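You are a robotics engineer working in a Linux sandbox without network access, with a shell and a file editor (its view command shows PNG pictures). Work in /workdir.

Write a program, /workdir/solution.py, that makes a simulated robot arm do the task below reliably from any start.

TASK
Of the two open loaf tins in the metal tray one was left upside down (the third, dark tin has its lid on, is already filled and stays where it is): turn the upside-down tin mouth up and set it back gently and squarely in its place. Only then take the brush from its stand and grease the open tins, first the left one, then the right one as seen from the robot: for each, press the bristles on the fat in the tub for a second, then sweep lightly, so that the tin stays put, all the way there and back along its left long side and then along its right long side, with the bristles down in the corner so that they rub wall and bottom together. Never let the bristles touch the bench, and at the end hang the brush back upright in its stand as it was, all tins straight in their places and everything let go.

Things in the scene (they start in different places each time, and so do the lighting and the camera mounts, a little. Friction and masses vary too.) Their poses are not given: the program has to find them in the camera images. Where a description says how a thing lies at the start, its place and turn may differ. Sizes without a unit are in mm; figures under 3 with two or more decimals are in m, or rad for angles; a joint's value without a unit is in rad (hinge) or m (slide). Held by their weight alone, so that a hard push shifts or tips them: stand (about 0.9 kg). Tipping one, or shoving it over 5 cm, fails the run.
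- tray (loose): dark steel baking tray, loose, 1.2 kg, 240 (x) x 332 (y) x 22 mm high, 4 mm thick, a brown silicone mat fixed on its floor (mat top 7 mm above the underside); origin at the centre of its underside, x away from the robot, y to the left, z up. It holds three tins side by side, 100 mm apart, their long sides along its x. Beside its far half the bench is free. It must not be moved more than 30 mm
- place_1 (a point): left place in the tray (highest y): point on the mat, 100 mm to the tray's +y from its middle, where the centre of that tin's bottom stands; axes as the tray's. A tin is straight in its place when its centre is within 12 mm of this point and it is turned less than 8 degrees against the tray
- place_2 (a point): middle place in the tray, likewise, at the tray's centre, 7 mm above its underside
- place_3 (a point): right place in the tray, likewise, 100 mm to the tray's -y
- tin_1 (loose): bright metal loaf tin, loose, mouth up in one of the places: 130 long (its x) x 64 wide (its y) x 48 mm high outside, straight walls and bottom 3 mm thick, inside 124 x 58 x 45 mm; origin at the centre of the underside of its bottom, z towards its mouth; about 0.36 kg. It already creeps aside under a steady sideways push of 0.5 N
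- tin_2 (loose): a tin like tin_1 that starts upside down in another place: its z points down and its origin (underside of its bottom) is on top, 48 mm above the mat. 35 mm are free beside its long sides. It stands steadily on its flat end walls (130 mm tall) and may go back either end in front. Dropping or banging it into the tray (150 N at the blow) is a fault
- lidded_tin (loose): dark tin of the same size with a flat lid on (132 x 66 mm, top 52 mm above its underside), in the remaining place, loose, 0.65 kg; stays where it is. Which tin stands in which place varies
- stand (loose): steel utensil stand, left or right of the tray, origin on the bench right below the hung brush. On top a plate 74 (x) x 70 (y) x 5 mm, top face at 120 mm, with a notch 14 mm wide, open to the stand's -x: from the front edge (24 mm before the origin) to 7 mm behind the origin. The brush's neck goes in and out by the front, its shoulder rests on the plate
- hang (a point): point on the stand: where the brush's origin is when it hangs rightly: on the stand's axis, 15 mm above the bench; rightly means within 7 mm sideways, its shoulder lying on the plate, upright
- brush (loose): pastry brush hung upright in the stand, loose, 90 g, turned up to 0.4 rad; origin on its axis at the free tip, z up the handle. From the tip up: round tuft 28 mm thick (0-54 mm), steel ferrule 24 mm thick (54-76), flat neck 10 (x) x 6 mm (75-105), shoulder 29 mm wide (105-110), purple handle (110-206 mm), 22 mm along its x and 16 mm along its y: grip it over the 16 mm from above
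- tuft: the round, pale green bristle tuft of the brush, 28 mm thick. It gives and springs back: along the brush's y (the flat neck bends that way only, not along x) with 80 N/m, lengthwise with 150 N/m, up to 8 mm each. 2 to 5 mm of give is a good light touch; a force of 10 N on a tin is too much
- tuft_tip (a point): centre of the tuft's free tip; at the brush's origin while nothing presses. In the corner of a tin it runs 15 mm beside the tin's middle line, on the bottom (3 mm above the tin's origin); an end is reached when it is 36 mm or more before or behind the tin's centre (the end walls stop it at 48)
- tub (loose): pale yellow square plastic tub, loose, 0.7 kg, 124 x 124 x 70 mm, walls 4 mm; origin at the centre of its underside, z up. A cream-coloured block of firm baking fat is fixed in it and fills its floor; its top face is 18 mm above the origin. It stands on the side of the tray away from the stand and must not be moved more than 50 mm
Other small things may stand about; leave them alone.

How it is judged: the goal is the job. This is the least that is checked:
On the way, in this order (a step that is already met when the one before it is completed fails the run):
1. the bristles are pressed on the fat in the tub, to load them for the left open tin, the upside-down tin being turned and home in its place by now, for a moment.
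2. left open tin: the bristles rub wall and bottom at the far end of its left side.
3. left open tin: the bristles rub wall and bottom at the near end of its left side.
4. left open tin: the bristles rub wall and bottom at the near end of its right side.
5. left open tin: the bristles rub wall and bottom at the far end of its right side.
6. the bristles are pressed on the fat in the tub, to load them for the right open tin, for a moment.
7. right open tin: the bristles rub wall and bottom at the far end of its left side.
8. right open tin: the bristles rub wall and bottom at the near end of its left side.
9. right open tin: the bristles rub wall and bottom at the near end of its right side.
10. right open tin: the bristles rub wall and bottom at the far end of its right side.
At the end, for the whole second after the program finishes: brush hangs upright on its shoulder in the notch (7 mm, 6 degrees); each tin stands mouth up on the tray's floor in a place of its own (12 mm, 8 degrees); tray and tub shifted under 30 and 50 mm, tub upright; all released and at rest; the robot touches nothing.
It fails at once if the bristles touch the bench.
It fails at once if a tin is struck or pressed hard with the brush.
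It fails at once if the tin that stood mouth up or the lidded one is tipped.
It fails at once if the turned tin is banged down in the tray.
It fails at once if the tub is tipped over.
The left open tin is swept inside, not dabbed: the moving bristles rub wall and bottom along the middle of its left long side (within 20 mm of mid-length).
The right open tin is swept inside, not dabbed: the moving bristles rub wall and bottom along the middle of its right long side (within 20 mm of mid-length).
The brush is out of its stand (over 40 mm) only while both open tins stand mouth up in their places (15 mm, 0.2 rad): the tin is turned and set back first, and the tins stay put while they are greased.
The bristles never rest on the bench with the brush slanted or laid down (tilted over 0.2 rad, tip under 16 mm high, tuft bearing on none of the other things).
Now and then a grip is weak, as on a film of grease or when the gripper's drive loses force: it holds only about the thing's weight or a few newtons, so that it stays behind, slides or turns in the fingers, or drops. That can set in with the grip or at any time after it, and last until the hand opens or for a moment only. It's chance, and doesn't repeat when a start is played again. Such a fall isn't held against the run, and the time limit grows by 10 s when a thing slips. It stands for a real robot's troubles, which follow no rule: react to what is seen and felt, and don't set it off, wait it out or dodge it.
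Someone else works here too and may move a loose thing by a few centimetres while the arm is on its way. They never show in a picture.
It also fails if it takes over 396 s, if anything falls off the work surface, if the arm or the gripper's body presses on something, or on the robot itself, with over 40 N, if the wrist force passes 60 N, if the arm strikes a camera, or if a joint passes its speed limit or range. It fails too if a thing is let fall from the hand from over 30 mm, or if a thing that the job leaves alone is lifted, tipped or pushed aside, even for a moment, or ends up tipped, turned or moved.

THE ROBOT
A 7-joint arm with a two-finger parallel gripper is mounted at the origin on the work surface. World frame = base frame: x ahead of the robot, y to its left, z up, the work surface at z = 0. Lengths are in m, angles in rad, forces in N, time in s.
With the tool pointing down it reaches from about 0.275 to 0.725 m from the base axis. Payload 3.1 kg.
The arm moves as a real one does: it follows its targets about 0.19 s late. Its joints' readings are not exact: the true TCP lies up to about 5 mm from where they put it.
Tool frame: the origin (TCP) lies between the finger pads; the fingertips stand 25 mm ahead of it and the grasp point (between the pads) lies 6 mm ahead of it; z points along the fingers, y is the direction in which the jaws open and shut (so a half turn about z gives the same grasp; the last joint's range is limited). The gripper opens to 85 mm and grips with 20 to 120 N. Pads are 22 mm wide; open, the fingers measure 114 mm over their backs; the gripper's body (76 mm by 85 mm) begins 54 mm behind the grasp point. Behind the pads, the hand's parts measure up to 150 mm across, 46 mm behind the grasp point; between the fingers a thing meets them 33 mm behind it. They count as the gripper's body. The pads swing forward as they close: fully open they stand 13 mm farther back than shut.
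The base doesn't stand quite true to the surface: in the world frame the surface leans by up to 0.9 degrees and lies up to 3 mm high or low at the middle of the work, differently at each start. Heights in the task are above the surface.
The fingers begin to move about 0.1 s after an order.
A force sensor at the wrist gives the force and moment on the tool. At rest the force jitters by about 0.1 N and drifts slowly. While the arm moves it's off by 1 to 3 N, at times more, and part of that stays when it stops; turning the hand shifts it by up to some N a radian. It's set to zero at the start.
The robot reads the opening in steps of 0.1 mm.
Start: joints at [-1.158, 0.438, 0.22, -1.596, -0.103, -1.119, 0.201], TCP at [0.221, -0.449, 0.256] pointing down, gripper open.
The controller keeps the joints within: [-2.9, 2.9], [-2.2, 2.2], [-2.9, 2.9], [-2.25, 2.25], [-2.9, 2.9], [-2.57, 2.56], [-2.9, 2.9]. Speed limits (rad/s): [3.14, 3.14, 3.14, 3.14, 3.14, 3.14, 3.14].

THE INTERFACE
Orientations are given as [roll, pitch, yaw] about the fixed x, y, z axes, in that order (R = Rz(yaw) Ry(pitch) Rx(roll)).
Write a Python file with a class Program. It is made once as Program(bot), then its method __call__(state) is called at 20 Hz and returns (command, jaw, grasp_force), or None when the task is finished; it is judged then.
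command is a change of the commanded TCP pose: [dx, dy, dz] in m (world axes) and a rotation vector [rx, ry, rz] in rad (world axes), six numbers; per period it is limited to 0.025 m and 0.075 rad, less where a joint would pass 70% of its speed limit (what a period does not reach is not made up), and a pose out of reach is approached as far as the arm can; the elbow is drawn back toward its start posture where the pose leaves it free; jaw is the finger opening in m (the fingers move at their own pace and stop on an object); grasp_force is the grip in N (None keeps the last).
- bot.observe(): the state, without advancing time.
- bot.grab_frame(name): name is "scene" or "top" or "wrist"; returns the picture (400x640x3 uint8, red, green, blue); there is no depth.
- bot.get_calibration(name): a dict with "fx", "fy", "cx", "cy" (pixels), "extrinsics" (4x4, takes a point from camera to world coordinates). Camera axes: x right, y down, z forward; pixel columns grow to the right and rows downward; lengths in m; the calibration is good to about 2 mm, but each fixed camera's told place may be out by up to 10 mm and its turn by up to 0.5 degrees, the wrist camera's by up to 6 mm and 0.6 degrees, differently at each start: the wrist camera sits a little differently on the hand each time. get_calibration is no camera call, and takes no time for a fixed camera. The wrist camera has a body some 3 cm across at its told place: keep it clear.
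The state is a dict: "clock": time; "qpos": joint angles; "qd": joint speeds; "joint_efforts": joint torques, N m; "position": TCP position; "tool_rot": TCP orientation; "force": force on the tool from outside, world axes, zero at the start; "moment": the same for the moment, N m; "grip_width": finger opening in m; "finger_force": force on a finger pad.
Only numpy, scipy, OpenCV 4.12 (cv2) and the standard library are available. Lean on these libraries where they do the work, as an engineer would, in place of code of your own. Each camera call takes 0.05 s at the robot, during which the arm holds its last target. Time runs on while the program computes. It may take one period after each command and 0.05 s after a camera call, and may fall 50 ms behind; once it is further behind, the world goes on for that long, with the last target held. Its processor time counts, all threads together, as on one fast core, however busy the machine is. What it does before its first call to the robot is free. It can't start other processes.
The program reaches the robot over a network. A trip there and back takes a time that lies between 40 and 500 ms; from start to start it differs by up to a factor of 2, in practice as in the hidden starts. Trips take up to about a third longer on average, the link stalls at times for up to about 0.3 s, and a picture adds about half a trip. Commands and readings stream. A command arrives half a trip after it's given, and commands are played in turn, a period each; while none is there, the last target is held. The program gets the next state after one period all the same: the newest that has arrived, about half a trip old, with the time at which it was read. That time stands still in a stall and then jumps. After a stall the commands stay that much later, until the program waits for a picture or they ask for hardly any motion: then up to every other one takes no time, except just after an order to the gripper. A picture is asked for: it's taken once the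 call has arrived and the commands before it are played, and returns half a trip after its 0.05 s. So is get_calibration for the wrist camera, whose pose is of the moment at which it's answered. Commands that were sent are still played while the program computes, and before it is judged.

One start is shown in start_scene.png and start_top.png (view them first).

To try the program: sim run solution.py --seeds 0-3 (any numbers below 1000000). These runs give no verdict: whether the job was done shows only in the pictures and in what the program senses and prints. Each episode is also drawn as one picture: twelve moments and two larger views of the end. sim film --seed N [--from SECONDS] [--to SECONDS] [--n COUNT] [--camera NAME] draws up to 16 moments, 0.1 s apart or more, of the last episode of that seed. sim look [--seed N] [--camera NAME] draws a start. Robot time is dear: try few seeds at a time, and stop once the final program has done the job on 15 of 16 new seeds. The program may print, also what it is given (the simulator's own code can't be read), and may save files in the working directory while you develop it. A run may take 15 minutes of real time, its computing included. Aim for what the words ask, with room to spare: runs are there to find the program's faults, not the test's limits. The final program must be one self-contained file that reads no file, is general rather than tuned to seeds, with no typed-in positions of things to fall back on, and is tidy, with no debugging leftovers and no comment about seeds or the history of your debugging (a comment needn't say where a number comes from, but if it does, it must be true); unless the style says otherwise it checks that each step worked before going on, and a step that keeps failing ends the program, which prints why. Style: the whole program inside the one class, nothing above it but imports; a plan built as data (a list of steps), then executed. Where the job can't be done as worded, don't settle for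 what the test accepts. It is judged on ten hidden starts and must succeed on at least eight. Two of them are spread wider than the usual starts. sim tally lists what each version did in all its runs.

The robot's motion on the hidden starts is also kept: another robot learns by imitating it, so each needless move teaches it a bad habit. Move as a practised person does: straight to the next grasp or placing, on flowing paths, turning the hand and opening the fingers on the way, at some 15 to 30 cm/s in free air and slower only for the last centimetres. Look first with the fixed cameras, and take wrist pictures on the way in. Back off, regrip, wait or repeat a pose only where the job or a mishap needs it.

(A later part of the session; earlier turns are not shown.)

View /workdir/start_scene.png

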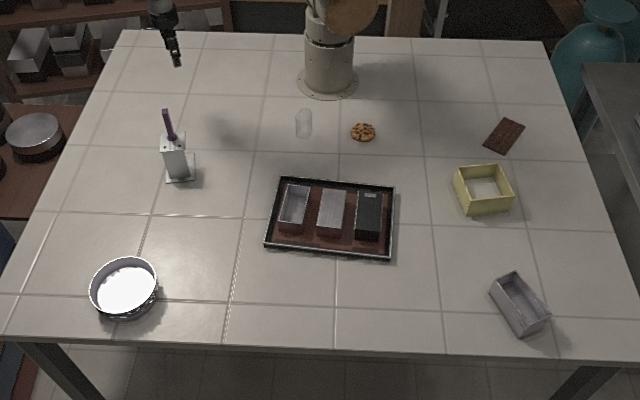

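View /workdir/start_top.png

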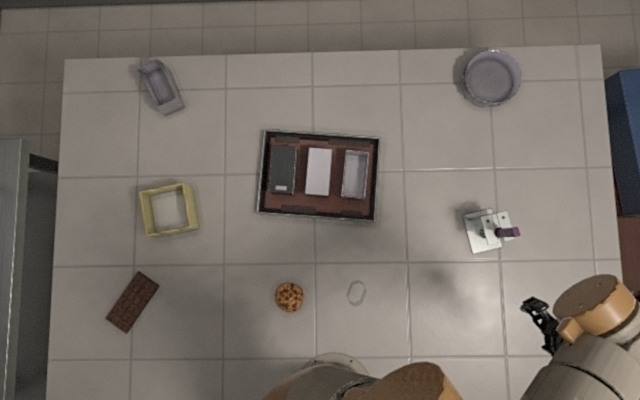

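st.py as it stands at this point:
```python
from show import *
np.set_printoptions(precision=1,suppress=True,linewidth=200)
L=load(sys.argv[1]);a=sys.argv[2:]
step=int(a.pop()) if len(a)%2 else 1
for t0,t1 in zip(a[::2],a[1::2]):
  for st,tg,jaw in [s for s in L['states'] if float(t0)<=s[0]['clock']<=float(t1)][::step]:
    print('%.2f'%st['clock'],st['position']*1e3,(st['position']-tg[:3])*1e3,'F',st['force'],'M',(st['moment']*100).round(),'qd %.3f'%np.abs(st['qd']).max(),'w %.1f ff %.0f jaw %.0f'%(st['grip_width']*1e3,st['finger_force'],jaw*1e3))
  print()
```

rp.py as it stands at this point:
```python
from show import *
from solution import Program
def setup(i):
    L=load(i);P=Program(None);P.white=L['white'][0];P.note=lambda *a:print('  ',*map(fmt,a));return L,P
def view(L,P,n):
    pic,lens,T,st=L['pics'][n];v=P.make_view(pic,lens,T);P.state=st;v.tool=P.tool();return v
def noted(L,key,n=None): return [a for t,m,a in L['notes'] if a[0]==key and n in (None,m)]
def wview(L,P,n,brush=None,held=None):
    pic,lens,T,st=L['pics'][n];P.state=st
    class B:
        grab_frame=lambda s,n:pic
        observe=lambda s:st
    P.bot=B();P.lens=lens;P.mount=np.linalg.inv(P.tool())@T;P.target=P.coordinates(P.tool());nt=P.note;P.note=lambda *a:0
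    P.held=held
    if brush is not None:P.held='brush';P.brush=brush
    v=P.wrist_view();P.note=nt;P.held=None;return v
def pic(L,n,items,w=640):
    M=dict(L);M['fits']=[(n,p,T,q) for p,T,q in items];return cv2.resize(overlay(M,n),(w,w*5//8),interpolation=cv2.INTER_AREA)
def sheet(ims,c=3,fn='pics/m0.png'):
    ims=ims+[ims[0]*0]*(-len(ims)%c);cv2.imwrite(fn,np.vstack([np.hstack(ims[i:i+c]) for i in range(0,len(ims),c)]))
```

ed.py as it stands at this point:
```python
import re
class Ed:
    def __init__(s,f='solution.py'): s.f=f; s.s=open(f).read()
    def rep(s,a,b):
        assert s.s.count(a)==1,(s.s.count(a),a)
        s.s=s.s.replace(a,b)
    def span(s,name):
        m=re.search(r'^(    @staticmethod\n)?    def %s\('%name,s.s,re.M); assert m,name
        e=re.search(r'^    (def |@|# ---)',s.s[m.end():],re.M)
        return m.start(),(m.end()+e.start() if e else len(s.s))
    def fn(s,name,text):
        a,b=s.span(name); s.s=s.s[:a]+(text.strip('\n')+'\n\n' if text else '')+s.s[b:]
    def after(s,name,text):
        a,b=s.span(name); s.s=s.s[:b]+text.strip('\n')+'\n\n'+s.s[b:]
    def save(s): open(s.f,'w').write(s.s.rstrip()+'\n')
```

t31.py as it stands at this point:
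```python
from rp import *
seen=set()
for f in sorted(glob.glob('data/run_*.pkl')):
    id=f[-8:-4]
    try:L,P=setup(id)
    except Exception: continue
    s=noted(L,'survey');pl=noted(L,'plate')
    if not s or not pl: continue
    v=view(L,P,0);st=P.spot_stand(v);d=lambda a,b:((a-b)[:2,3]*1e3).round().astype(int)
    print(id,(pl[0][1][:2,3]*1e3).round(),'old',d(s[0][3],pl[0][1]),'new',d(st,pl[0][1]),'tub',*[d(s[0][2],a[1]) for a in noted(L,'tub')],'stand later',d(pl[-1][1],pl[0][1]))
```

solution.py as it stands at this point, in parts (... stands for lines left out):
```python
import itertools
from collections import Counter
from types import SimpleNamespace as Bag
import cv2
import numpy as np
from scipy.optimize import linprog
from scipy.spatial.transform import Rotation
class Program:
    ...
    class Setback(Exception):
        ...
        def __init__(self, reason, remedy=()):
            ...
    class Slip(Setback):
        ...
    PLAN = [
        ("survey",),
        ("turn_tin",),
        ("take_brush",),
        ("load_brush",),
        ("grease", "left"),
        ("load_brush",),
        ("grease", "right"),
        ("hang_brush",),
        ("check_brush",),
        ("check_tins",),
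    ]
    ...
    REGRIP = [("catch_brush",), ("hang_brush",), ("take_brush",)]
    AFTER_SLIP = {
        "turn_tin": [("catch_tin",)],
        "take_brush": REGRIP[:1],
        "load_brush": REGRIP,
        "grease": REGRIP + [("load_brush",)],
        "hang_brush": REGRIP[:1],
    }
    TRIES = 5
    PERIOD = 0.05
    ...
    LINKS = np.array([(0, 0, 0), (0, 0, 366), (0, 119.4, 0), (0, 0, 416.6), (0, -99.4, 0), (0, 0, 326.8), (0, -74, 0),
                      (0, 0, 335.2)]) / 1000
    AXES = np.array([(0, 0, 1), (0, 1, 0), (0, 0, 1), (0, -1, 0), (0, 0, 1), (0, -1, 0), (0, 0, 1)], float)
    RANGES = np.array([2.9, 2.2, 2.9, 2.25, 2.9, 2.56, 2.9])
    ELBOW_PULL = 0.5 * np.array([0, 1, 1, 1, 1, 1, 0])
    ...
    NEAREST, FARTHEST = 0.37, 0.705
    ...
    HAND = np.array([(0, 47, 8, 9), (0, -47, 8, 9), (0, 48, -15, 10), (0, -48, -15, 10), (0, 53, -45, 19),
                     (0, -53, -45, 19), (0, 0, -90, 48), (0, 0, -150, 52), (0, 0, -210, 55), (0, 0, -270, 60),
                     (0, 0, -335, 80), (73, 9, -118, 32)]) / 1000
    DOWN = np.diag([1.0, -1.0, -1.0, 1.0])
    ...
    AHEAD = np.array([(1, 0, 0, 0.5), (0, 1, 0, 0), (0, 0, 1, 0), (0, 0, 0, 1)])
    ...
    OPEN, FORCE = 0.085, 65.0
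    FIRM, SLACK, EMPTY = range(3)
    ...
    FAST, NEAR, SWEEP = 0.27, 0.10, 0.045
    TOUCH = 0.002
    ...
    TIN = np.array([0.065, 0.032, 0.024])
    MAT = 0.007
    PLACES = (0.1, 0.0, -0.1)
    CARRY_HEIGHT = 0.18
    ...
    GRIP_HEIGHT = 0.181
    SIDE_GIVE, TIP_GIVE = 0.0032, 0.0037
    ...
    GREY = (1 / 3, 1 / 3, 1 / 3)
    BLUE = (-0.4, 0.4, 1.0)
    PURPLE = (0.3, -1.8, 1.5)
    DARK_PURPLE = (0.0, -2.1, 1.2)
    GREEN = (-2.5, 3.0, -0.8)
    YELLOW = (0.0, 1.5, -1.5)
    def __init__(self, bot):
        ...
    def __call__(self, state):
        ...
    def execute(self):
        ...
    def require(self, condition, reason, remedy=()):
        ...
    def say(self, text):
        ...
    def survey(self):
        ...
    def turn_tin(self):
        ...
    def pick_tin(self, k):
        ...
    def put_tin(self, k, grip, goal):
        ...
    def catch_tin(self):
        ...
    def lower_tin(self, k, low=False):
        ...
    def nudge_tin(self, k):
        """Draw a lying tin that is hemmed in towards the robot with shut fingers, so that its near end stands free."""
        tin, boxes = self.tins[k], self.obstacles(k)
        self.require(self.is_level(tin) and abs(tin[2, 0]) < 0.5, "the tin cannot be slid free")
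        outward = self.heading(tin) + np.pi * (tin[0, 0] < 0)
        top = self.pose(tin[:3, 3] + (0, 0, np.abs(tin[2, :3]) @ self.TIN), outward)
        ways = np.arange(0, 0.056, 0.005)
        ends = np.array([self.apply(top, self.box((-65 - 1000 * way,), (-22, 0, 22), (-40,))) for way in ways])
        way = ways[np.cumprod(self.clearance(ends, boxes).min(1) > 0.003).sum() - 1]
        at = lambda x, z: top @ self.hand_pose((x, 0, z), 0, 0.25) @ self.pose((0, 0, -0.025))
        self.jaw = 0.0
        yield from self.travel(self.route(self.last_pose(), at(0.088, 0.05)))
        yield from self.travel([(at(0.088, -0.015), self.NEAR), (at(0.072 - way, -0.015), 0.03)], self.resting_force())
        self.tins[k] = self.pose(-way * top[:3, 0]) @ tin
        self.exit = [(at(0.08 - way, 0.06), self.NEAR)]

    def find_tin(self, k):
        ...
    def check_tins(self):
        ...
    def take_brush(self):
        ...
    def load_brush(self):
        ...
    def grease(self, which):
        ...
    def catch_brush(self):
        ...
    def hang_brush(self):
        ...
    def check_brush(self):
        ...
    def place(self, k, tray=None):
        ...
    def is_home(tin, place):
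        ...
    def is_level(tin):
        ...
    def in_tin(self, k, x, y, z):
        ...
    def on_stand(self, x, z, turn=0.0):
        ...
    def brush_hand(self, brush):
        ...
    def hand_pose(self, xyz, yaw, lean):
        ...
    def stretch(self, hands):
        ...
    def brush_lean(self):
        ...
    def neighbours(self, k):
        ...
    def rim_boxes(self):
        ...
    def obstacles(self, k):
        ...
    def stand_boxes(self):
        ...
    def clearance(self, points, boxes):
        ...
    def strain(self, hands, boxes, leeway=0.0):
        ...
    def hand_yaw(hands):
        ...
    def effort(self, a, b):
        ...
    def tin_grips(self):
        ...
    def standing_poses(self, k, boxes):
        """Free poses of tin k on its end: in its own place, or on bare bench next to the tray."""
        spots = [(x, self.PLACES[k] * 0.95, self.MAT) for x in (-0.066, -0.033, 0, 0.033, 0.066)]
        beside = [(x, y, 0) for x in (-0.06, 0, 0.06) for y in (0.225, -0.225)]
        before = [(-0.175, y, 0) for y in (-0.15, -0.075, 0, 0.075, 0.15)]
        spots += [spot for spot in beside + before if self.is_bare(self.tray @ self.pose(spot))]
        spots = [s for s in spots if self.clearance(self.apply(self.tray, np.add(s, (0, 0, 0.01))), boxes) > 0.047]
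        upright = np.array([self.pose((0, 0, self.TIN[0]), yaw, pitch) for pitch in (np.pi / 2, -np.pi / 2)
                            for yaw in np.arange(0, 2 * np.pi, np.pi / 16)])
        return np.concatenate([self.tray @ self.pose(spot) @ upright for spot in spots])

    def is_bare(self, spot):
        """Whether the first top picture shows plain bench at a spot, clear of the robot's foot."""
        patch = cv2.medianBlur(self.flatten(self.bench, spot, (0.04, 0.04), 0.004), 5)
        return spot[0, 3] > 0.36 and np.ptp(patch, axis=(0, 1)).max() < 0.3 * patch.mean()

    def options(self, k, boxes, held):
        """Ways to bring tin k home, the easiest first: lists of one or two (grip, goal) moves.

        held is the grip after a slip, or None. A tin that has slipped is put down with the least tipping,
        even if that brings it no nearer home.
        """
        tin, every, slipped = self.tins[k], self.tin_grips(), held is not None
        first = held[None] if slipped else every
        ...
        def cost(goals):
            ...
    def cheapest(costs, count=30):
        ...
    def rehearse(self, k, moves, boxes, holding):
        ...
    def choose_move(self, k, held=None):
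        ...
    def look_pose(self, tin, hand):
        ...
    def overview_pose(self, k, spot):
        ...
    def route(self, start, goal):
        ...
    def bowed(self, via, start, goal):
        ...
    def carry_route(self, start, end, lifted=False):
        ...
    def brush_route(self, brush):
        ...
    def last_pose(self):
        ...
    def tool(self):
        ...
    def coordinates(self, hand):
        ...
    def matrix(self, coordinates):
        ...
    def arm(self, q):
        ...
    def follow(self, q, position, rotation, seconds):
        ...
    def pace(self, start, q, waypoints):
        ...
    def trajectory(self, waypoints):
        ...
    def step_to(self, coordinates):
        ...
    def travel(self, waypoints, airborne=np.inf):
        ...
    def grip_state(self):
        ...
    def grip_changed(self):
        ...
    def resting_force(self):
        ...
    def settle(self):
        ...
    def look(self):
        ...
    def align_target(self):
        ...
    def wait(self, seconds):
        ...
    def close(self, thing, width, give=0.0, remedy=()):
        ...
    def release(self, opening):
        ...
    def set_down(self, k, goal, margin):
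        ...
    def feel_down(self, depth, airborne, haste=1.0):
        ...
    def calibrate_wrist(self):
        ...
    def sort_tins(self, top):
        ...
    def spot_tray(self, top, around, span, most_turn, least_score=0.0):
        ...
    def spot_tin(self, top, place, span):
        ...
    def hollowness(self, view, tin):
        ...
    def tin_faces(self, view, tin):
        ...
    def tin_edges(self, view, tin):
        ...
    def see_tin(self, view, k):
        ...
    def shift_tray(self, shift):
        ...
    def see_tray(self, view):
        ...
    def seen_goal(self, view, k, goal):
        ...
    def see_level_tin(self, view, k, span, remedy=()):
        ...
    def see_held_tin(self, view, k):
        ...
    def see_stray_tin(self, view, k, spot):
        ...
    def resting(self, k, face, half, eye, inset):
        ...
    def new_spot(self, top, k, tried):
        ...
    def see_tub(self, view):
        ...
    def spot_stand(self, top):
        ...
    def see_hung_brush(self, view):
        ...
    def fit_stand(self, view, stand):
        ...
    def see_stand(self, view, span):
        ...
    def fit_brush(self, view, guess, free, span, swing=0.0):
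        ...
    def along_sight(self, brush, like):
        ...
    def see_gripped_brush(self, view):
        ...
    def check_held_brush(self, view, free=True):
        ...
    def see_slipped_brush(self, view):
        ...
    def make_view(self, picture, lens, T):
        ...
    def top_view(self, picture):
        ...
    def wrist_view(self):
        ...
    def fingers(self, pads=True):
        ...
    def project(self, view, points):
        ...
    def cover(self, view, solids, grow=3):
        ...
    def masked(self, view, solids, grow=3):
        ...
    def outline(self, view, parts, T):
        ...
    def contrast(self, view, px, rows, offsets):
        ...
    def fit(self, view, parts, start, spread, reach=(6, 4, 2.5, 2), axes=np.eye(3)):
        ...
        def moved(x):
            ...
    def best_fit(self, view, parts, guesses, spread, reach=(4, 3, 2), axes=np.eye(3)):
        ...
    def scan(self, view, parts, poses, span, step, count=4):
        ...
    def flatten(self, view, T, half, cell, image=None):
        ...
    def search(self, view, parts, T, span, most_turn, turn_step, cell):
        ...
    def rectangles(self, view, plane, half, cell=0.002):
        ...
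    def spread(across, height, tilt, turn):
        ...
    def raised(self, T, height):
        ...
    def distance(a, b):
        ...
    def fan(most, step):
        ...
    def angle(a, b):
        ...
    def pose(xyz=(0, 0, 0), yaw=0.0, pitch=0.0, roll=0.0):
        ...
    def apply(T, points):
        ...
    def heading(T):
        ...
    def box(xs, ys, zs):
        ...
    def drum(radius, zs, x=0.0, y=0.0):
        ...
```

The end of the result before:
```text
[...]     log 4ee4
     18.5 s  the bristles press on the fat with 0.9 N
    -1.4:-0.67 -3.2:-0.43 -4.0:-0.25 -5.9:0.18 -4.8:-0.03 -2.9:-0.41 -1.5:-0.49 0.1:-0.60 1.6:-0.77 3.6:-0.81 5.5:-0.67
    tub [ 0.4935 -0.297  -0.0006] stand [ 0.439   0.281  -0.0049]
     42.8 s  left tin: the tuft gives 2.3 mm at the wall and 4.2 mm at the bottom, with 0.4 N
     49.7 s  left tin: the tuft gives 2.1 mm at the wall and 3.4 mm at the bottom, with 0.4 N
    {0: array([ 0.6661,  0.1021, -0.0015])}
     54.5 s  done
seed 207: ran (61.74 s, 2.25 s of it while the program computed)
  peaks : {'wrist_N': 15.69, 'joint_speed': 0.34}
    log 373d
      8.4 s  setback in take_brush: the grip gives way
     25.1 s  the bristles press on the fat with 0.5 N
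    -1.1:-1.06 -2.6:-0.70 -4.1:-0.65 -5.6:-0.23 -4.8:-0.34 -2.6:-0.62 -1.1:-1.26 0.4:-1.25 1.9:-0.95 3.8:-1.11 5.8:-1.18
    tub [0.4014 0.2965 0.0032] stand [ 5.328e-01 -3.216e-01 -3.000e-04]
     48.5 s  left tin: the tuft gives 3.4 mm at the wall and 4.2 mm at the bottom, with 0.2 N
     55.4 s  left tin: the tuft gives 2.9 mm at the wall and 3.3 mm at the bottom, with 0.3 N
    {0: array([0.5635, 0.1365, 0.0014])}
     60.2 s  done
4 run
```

```bash
cd /workdir && cp solution.py v12.py; python3 st.py 373d 7.2 8.6 | cut -c1-140; grep -l choose_move t*.py; cat > t45.py <<'E'
from rp import *
import time
def surveyed(i,cls=Program):
    L=load(i); pics=L['pics']; st=L['states'][0][0]
    class B:
        def grab_frame(s,n): return pics[0 if n=='top' else 1][0]
        def get_calibration(s,n): return pics[0 if n=='top' else 1][1]
        def observe(s): return st
    P=cls(B()); P.state=st; P.survey(); return P
if __name__=='__main__':
  P=surveyed('37bc'); print(fmt(P.tray),fmt(P.stand),fmt(P.tub),{k:fmt(t) for k,t in P.tins.items()})
  k=[k for k,t in P.tins.items() if t[2,2]<0][0]; boxes=P.obstacles(k); G=P.tin_grips()
  print('takes',np.isfinite(P.strain(P.tins[k]@G,boxes)).sum(),'stands',len(P.standing_poses(k,boxes))/64)
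  for m in P.options(k,boxes,None): print(len(m),fmt(m[0][1]),'%.4f'%P.rehearse(k,m,boxes,False))
  for s in [(-0.175, y, 0) for y in (-0.15, -0.075, 0, 0.075, 0.15)]+[(x, y, 0) for x in (-0.06, 0, 0.06) for y in (0.225, -0.225)]: print(s,P.is_bare(P.tray@P.pose(s)))
E
python3 t45.py
```

```text
7.20 [ 533.5 -321.1  203.3] [0.5 0.8 0.7] F [-0.5  0.1 -0.2] M [ 1.  2. -1.] qd 0.018 w 45.5 ff 0 jaw 0
7.25 [ 533.5 -321.4  203.3] [0.5 0.5 0.6] F [-0.3 -0.3 -0.4] M [1. 0. 1.] qd 0.015 w 38.0 ff 0 jaw 0
7.29 [ 533.4 -321.6  203.2] [0.4 0.3 0.5] F [-0.4 -0.2 -0.3] M [1. 3. 0.] qd 0.011 w 31.7 ff 0 jaw 0
7.34 [ 533.4 -321.7  203.1] [0.4 0.3 0.4] F [-0.5 -0.  -0. ] M [1. 2. 0.] qd 0.010 w 24.3 ff 0 jaw 0
7.40 [ 533.3 -321.7  203. ] [0.3 0.2 0.3] F [-0.3 -0.1 -0.3] M [1. 2. 2.] qd 0.009 w 19.6 ff 0 jaw 0
7.45 [ 533.3 -321.8  202.9] [0.3 0.2 0.3] F [-0.1 -0.2 -0. ] M [1. 2. 0.] qd 0.005 w 17.9 ff 0 jaw 0
7.50 [ 533.2 -321.8  202.8] [0.2 0.1 0.2] F [-0.2  0.2  1.5] M [-13.  14.   0.] qd 0.033 w 16.1 ff 4 jaw 0
7.55 [ 533.3 -321.9  203. ] [ 0.3 -0.   0.4] F [-0.9  0.3  0.2] M [ 6. 10.  1.] qd 0.009 w 15.2 ff 64 jaw 0
7.60 [ 533.3 -322.   203. ] [ 0.4 -0.1  0.3] F [-0.4 -0.2  2.4] M [-5.  6. -0.] qd 0.008 w 15.2 ff 65 jaw 0
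8.33 [ 532.8 -321.9  202.7] [-0.1  0.  -0. ] F [0.  0.1 0.6] M [ 5. -2. -1.] qd 0.003 w 15.9 ff 15 jaw 0
8.38 [ 532.9 -321.9  202.7] [-0.1  0.   0. ] F [-0.   0.3  0.5] M [ 4. -2. -0.] qd 0.003 w 15.9 ff 15 jaw 0
8.43 [ 532.8 -321.9  202.7] [-0.2 -0.1 -0. ] F [-0.1 -0.   0.8] M [ 4. -3.  0.] qd 0.004 w 15.9 ff 15 jaw 0

[695.5 -48.5 -0.4|0.0 0.0 -5.7] [492.0 -306.2 0.0|0.0 0.0 0.0] [477.1 475.1 0.0|0.0 0.0 14.9] {0: '[705.4 51.0 30.6|0.0 0.0 -5.7]', 2: '[683.9 -146.5 30.6|-180.0 0.0 -5.4]'}
takes 6 stands 11.0
(-0.175, -0.15, 0) False
(-0.175, -0.075, 0) False
(-0.175, 0, 0) False
(-0.175, 0.075, 0) False
(-0.175, 0.15, 0) False
(-0.06, 0.225, 0) True
(-0.06, -0.225, 0) True
(0, 0.225, 0) True
(0, -0.225, 0) True
(0.06, 0.225, 0) True
(0.06, -0.225, 0) True
```

```bash
cd /workdir && cat > t46.py <<'E'
from t45 import *
seen={}; ims=[]
for f in sorted(glob.glob('data/run_*.pkl')):
    try: P=surveyed(f[-8:-4])
    except Exception as e: continue
    key=tuple((P.tray[:2,3]*100).round())+tuple((P.tub[:2,3]*50).round())
    if any(np.abs(np.subtract(key,k)).max()<=1 for k in seen): continue
    seen[key]=f[-8:-4]
    b=''.join('.#'[not P.is_bare(P.tray@P.pose((-0.175,y,0)))] for y in (.15,.075,0,-.075,-.15))
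    print(f[-8:-4],fmt(P.tray),'stand',(P.stand[:2,3]*1e3).round(),'tub',(P.tub[:2,3]*1e3).round(),b)
    im=P.flatten(P.bench,P.tray@P.pose((-0.15,0,0)),(0.2,0.32),0.002)[::-1,::-1,::-1]; im=np.clip(im*170,0,255).astype(np.uint8); cv2.putText(im,f[-8:-4]+' '+b,(2,15),0,.5,(0,0,255)); ims.append(im)
pickle.dump(list(seen.values()),open('data/ids.bin','wb')); sheet(ims,5)
E
python3 t46.py
```

View /workdir/pics/m0.png

```text
0915 [611.6 -53.6 -0.7|0.0 0.0 -9.3] stand [ 467. -422.] tub [407. 345.] .....
1376 [655.9 -73.8 -0.6|0.0 0.0 -8.2] stand [ 572. -377.] tub [470. 300.] .#...
1378 [679.7 19.6 -0.1|0.0 -0.0 -7.7] stand [499. 360.] tub [ 494. -277.] .....
1468 [582.2 27.6 -0.7|0.0 0.0 8.4] stand [ 463. -261.] tub [482. 479.] .....
3589 [547.4 -68.0 -0.7|0.0 0.0 -4.5] stand [372. 340.] tub [ 454. -407.] .....
3664 [527.6 83.9 -0.2|-0.0 0.0 -1.7] stand [422. 352.] tub [ 392. -256.] #####
23c4 [631.3 107.5 -0.7|-0.0 0.0 5.0] stand [345. 322.] tub [ 570. -310.] .....
9728 [560.5 -24.1 -0.7|-0.0 0.0 -4.8] stand [ 388. -372.] tub [537. 254.] #####
ddb3 [576.6 23.5 -0.7|-0.0 0.0 4.9] stand [ 403. -471.] tub [590. 300.] .....
6a91 [679.1 52.8 -0.6|-0.0 0.0 -6.5] stand [392. 307.] tub [ 377. -366.] #....
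a0c4 [446.7 -72.9 -0.7|0.0 0.0 -8.6] stand [ 444. -444.] tub [375. 453.] #####
ebfb [681.7 -60.7 -0.7|0.0 0.0 -6.1] stand [ 385. -308.] tub [460. 344.] .....
e9f0 [660.6 18.8 -0.4|-0.0 0.0 -4.5] stand [547. 332.] tub [ 585. -318.] .....
29f6 [620.9 3.3 -0.5|0.0 0.0 -2.5] stand [482. 411.] tub [ 396. -340.] .....
8df4 [552.2 12.2 -0.7|-0.0 0.0 -8.3] stand [397. 317.] tub [ 551. -428.] ....#
edf0 [637.4 47.0 -0.6|0.0 0.0 6.9] stand [414. 428.] tub [ 554. -308.] .###.
ee7b [611.9 24.1 -0.5|-0.0 0.0 -2.8] stand [409. 256.] tub [ 536. -401.] .....
3cb7 [491.2 -63.2 -0.6|0.0 0.0 -7.7] stand [422. 409.] tub [ 395. -410.] #####
6842 [613.7 -132.2 -0.7|0.0 0.0 2.6] stand [518. 420.] tub [ 348. -415.] #####
a532 [671.0 116.0 -0.5|-0.0 0.0 -7.8] stand [443. 425.] tub [ 373. -261.] .....
d401 [583.3 -77.9 0.3|-0.0 -0.0 0.6] stand [503. 411.] tub [ 350. -320.] ....#
74fc [485.3 -59.7 0.2|-0.0 0.0 -7.7] stand [ 462. -362.] tub [396. 405.] #####
7291 [590.4 58.3 -0.5|-0.0 0.0 -7.6] stand [ 459. -429.] tub [459. 434.] #####
0b51 [487.7 -79.1 -0.6|0.0 0.0 6.4] stand [ 505. -395.] tub [510. 315.] #####
2c6d [530.0 38.4 -0.7|-0.0 0.0 1.8] stand [414. 330.] tub [ 543. -301.] #####
fa3b [625.7 -88.2 -0.7|0.0 0.0 4.3] stand [438. 376.] tub [ 429. -465.] .#...
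7ae6 [641.1 -60.6 -0.6|0.0 0.0 2.5] stand [381. 281.] tub [ 453. -292.] ....#
1545 [593.2 88.9 -0.6|-0.0 0.0 0.1] stand [ 404. -371.] tub [506. 462.] .....
4d9f [693.1 100.2 -0.5|-0.0 0.0 2.0] stand [ 446. -252.] tub [363. 344.] ...#.
a1dd [582.6 -39.9 -0.5|0.0 0.0 -0.7] stand [501. 427.] tub [ 463. -318.] #....
c063 [642.8 89.9 -0.7|-0.0 0.0 2.0] stand [ 419. -418.] tub [365. 445.] .....
811c [662.1 67.7 -0.7|-0.0 0.0 -4.8] stand [490. 408.] tub [ 501. -303.] .....
e043 [553.5 -28.7 -0.3|0.0 -0.0 -3.2] stand [ 475. -366.] tub [544. 406.] .....
373d [553.6 39.7 -0.6|-0.0 0.0 1.5] stand [ 531. -322.] tub [391. 293.] #####
37bc [695.5 -48.5 -0.4|0.0 0.0 -5.7] stand [ 492. -306.] tub [477. 475.] #####
4ee4 [654.7 9.4 -0.6|-0.0 0.0 -3.0] stand [436. 279.] tub [ 493. -286.] ####.
ad53 [471.4 -125.3 -0.3|0.0 -0.0 3.4] stand [584. 384.] tub [ 478. -431.] #####
```

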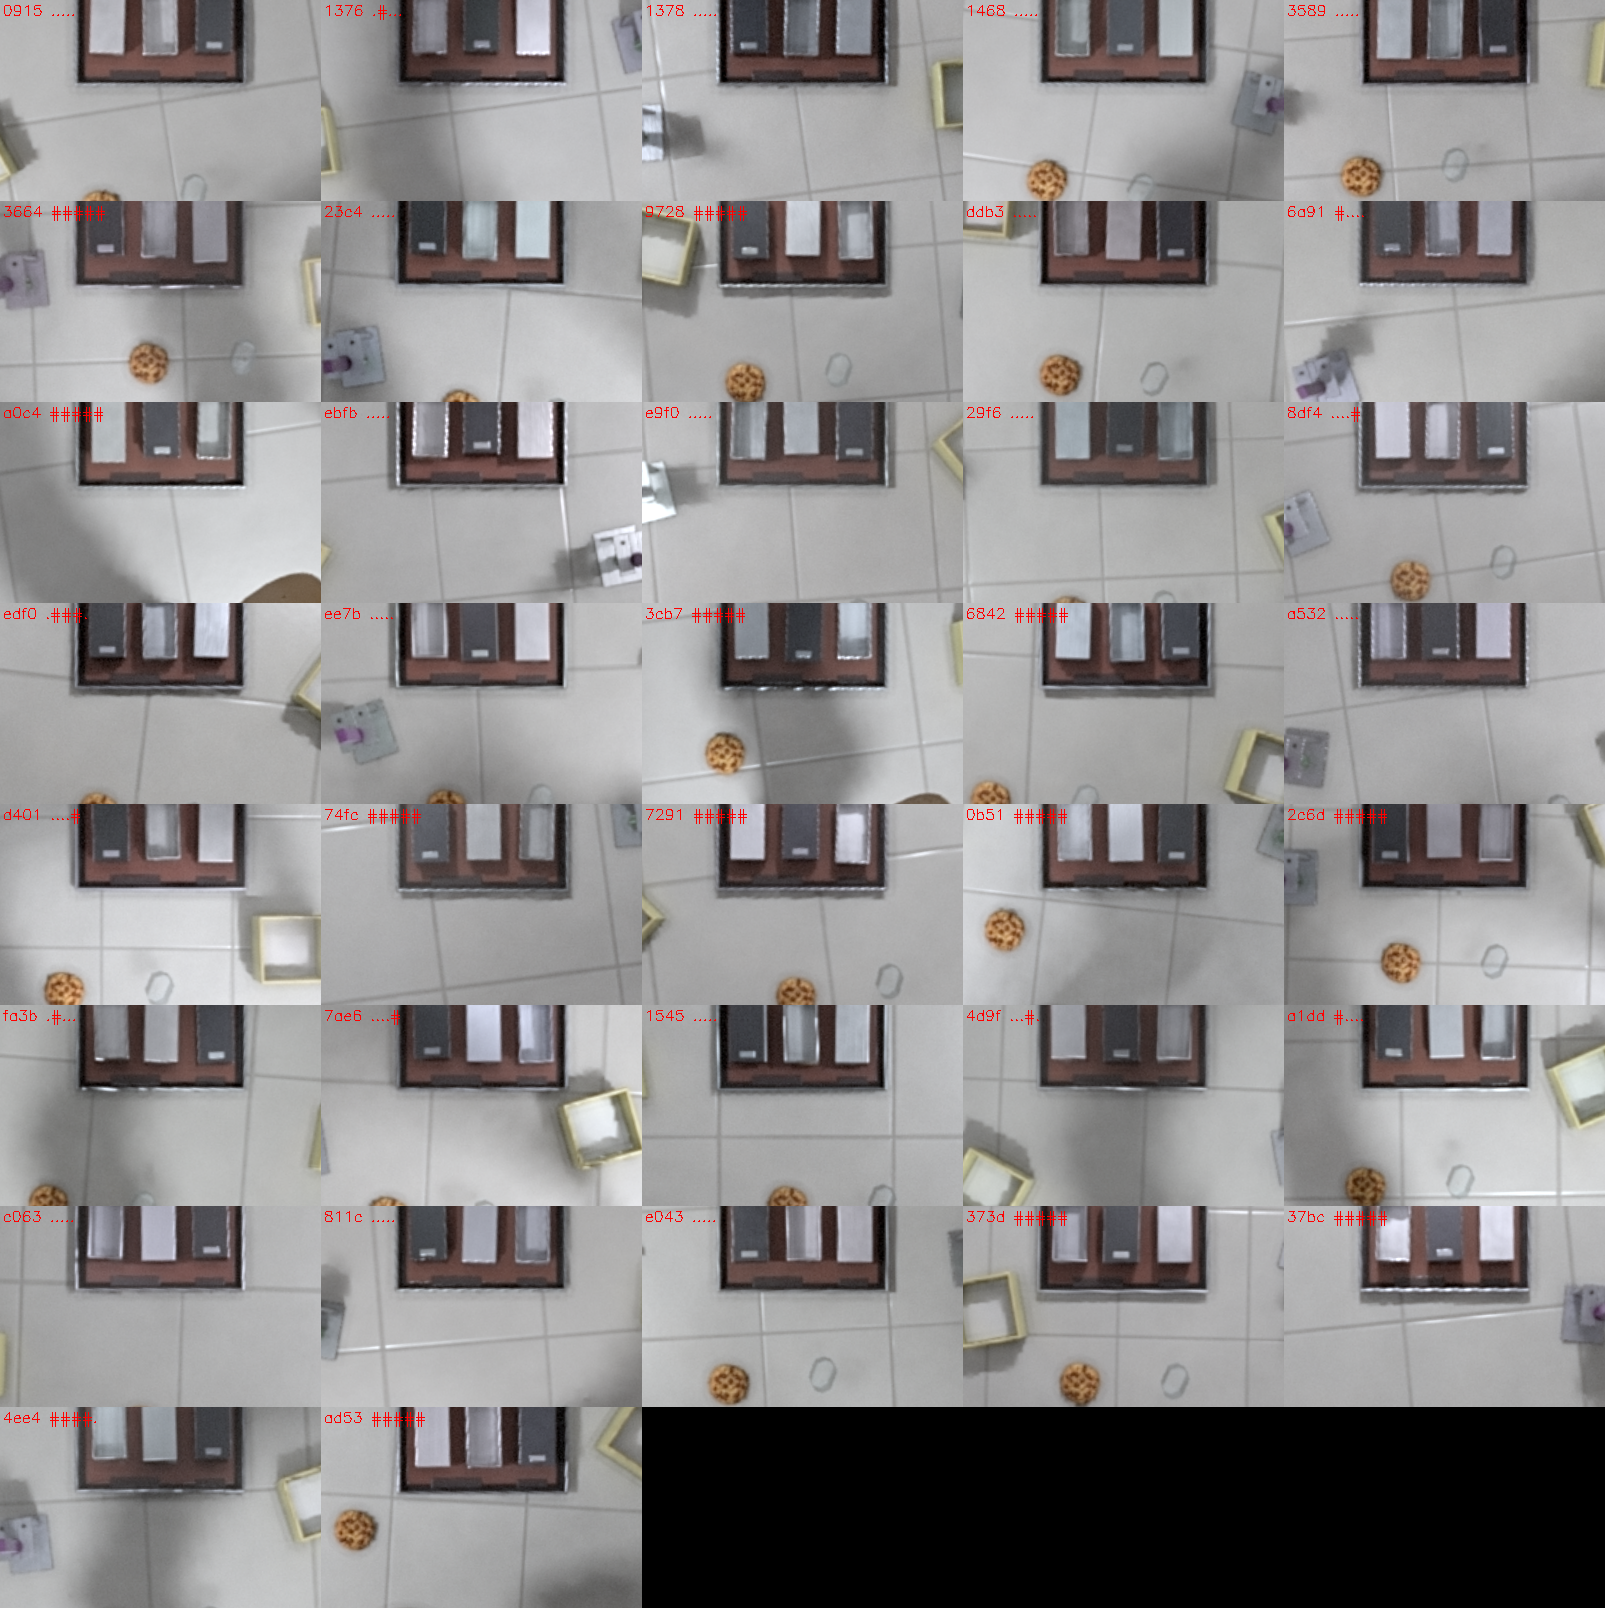

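```bash
cd /workdir && cat > e11.py <<'E'
from ed import Ed
e=Ed()
e.fn('is_bare','''    def is_bare(self, spot):
        """Whether the first top picture shows plain bench at a spot clear of the robot's foot; shadows do not count."""
        patch = cv2.medianBlur(self.flatten(self.bench, spot, (0.04, 0.04), 0.004), 5)
        shade = patch.mean(2)
        tint = np.abs(patch / shade[..., None] - 1).max()
        edge = cv2.morphologyEx(shade, cv2.MORPH_GRADIENT, np.ones((3, 3))).max() / shade.mean()
        return spot[0, 3] > 0.36 and tint < 0.12 and edge < 0.25
''')
e.rep("before = [(-0.175, y, 0) for y in (-0.15, -0.075, 0, 0.075, 0.15)]","before = [(x, y, 0) for x in (-0.19, -0.25) for y in (-0.15, -0.075, 0, 0.075, 0.15)]")
e.rep('''        ways = np.arange(0, 0.056, 0.005)
''','''        ways = np.arange(0.01, 0.056, 0.005)
''')
e.rep('''        way = ways[np.cumprod(self.clearance(ends, boxes).min(1) > 0.003).sum() - 1]
''','''        free = np.logical_and.accumulate(self.clearance(ends, boxes).min(1) > 0.003)
        self.require(free[0], "there is no room to slide the tin")
        way = ways[free][-1]
''')
e.save()
E
python3 e11.py; cat > t47.py <<'E'
from t45 import *
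ims=[]
for i in pickle.load(open('data/ids.bin','rb'))[-15:]:
    P=surveyed(i); im=P.flatten(P.bench,P.pose((.55,0,0)),(0.42,0.62),0.0025)[::-1,::-1,::-1]; im=np.clip(im*170,0,255).astype(np.uint8).copy()
    for x in np.arange(.16,.95,.03):
        for y in np.arange(-.6,.6,.03):
            s=P.pose((x,y,0))
            # ignore the foot rule so that clutter near the base is judged too
            T=s.copy(); fl=P.flatten; P.flatten=lambda v,_,*a:fl(v,s,*a); T[0,3]=.5; b=P.is_bare(T); del P.flatten
            if not b: cv2.circle(im,(int((.62-y)/.0025),int((.97-x)/.0025)),2,(0,0,255),-1)
    cv2.putText(im,i+' '+''.join('.#'[not P.is_bare(P.tray@P.pose((x,y,0)))] for x in (-.19,-.25) for y in (.15,.075,0,-.075,-.15)),(2,15),0,.5,(255,0,0)); ims.append(im)
sheet(ims,4)
E
python3 t47.py; python3 t45.py | head -12
```

View /workdir/pics/m0.png

```text
[695.5 -48.5 -0.4|0.0 0.0 -5.7] [492.0 -306.2 0.0|0.0 0.0 0.0] [477.1 475.1 0.0|0.0 0.0 14.9] {0: '[705.4 51.0 30.6|0.0 0.0 -5.7]', 2: '[683.9 -146.5 30.6|-180.0 0.0 -5.4]'}
takes 6 stands 21.0
2 [506.4 -29.6 64.6|-91.5 90.0 172.7] 0.0198
2 [506.4 -29.6 64.6|88.5 90.0 172.7] 0.0198
2 [506.4 -29.6 64.6|-91.5 90.0 172.7] 0.0198
2 [506.4 -29.6 64.6|88.5 90.0 172.7] 0.0198
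2 [506.4 -29.6 64.6|77.2 90.0 172.7] 0.0198
2 [506.4 -29.6 64.6|-80.3 90.0 172.7] 0.0242
2 [506.4 -29.6 64.6|66.0 90.0 172.7] 0.0174
2 [506.4 -29.6 64.6|111.0 90.0 172.7] 0.0242
2 [506.4 -29.6 64.6|77.2 90.0 172.7] 0.0198
2 [439.3 -98.2 64.6|-69.0 90.0 172.7] 0.0160
```

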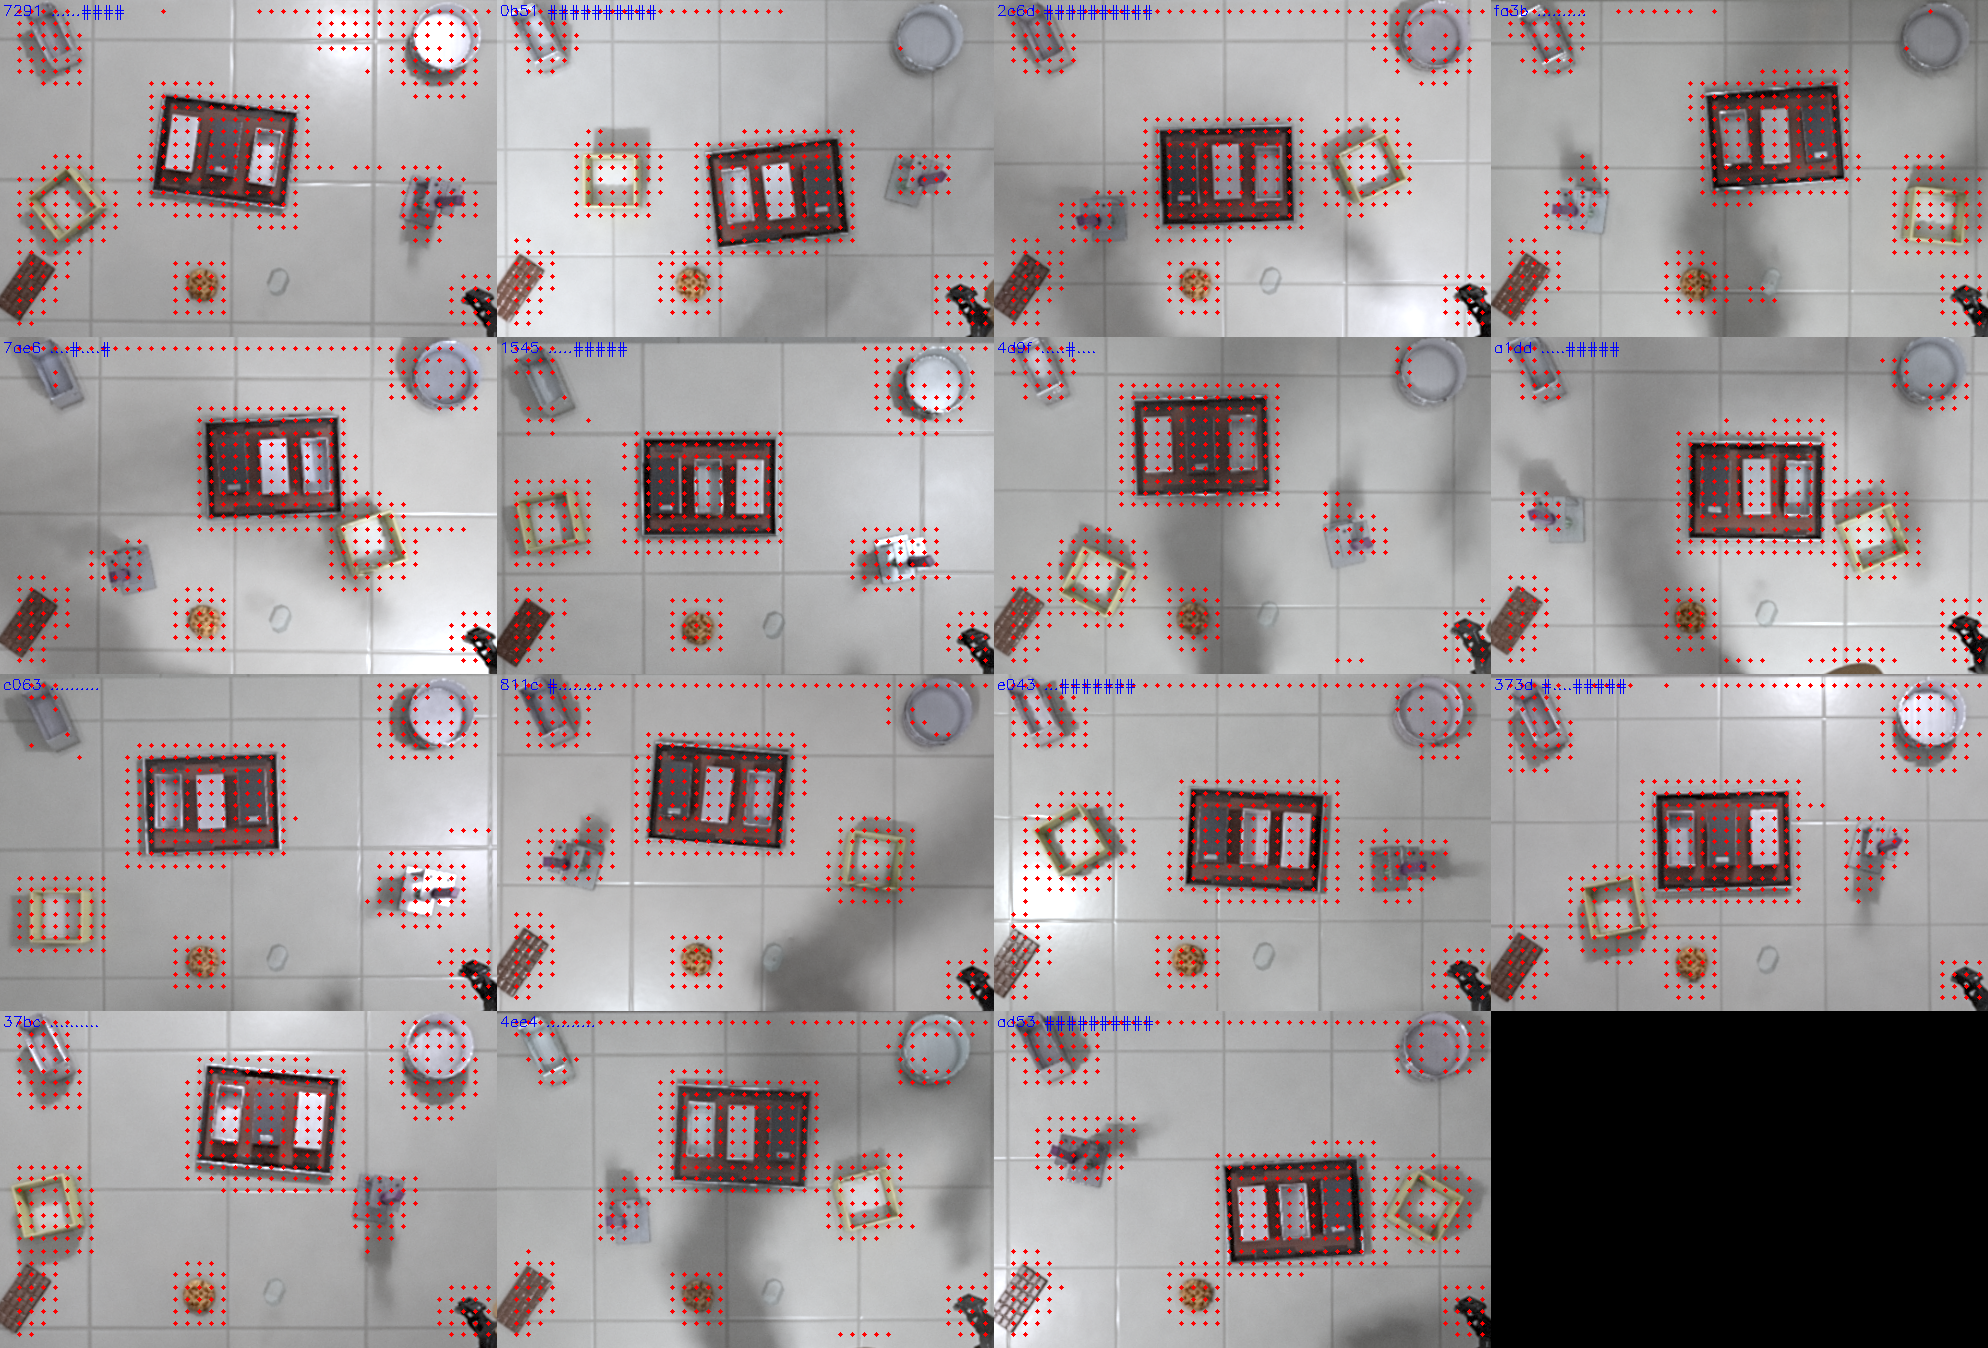

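```bash
cd /workdir && nproc; cat > t48.py <<'E'
from t45 import *
from multiprocessing import Pool
def one(seed):
    r=np.random.default_rng(seed); P=P0
    while True:
        P.tray=P.pose((r.uniform(.38,.78),r.uniform(-.19,.19),0),r.uniform(-.25,.25)); s=r.choice([-1,1])
        P.stand=P.pose((r.uniform(.31,.63),s*r.uniform(.21,.52),0),0); P.tub=P.pose((r.uniform(.31,.63),-s*r.uniform(.21,.52),0),r.uniform(-.7,.7))
        tb=[(P.tray,(.12,.166,.02))]
        if P.clearance(P.stand[:3,3],tb)>.085 and P.clearance(P.tub[:3,3],tb)>.095 and max(np.hypot(*P.stand[:2,3]),np.hypot(*P.tub[:2,3]))<.73: break
    P.lidded,k,j=r.permutation(3); P.tins={k:P.place(k)@P.pose(roll=np.pi),j:P.place(j)}
    P.is_bare=lambda sp:sp[0,3]>.36
    t=time.process_time(); boxes=P.obstacles(k); best=-1; n=0
    for m in P.options(k,boxes,None):
        n+=1; best=max(best,P.rehearse(k,m,boxes,False))
        if best>.006: break
    lean=P.brush_lean()
    return seed,best,n,time.process_time()-t,lean,np.hypot(*P.tins[k][:2,3]),'tray %s k%d stand %s tub %s takes %d'%(fmt(P.tray),k,(P.stand[:2,3]*1e3).round(),(P.tub[:2,3]*1e3).round(),np.isfinite(P.strain(P.tins[k]@P.tin_grips(),boxes)).sum())
P0=surveyed('37bc')
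if __name__=='__main__':
    cv2.setNumThreads(0)
    R=Pool(4).map(one,range(int(sys.argv[1])))
    for x in sorted(R,key=lambda x:x[5]):
        if x[1]<=0.002: print('%d %.3f n%d %.1fs lean %.2f r %.3f %s'%x)
    print('ok',np.mean([x[1]>0 for x in R]),'time',np.mean([x[3] for x in R]).round(2),max(x[3] for x in R))
    for lo in np.arange(.35,.85,.05):
        S=[x for x in R if lo<=x[5]<lo+.05]
        if S: print('%.2f %d/%d maxlean %.2f'%(lo,sum(x[1]>0 for x in S),len(S),max(x[4] for x in S)))
E
OMP_NUM_THREADS=1 OPENBLAS_NUM_THREADS=1 python3 t48.py 400
```

```text
4
209 -0.001 n26 2.8s lean 0.22 r 0.495 tray [494.0 31.9 0.0|0.0 0.0 5.3] k1 stand [354. 440.] tub [ 553. -430.] takes 3
377 -0.020 n23 2.6s lean 0.00 r 0.522 tray [506.2 -51.8 0.0|0.0 0.0 -7.8] k0 stand [380. 387.] tub [ 398. -357.] takes 3
105 -0.032 n20 2.2s lean 0.26 r 0.662 tray [635.3 186.8 0.0|0.0 0.0 -11.6] k1 stand [437. 274.] tub [ 593. -378.] takes 2
118 -0.021 n17 1.8s lean 0.38 r 0.744 tray [752.3 166.3 0.0|0.0 0.0 -6.4] k2 stand [480. 221.] tub [ 525. -498.] takes 6
31 -0.032 n4 0.4s lean 0.38 r 0.759 tray [741.3 -164.3 0.0|0.0 0.0 4.9] k1 stand [ 527. -222.] tub [326. 265.] takes 2
107 -0.032 n2 0.2s lean 0.38 r 0.764 tray [733.1 -148.5 0.0|0.0 0.0 -6.0] k2 stand [ 494. -250.] tub [454. 255.] takes 3
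351 -0.015 n27 2.6s lean 0.38 r 0.799 tray [736.2 188.7 0.0|0.0 0.0 -5.4] k0 stand [355. 297.] tub [ 429. -279.] takes 6
ok 0.9825 time 0.39 2.790122976000003
0.35 10/10 maxlean 0.26
0.40 33/33 maxlean 0.30
0.45 33/34 maxlean 0.30
0.50 36/37 maxlean 0.30
0.55 45/45 maxlean 0.32
0.60 58/58 maxlean 0.34
0.65 58/59 maxlean 0.38
0.70 59/60 maxlean 0.38
0.75 53/56 maxlean 0.38
0.80 8/8 maxlean 0.38
```

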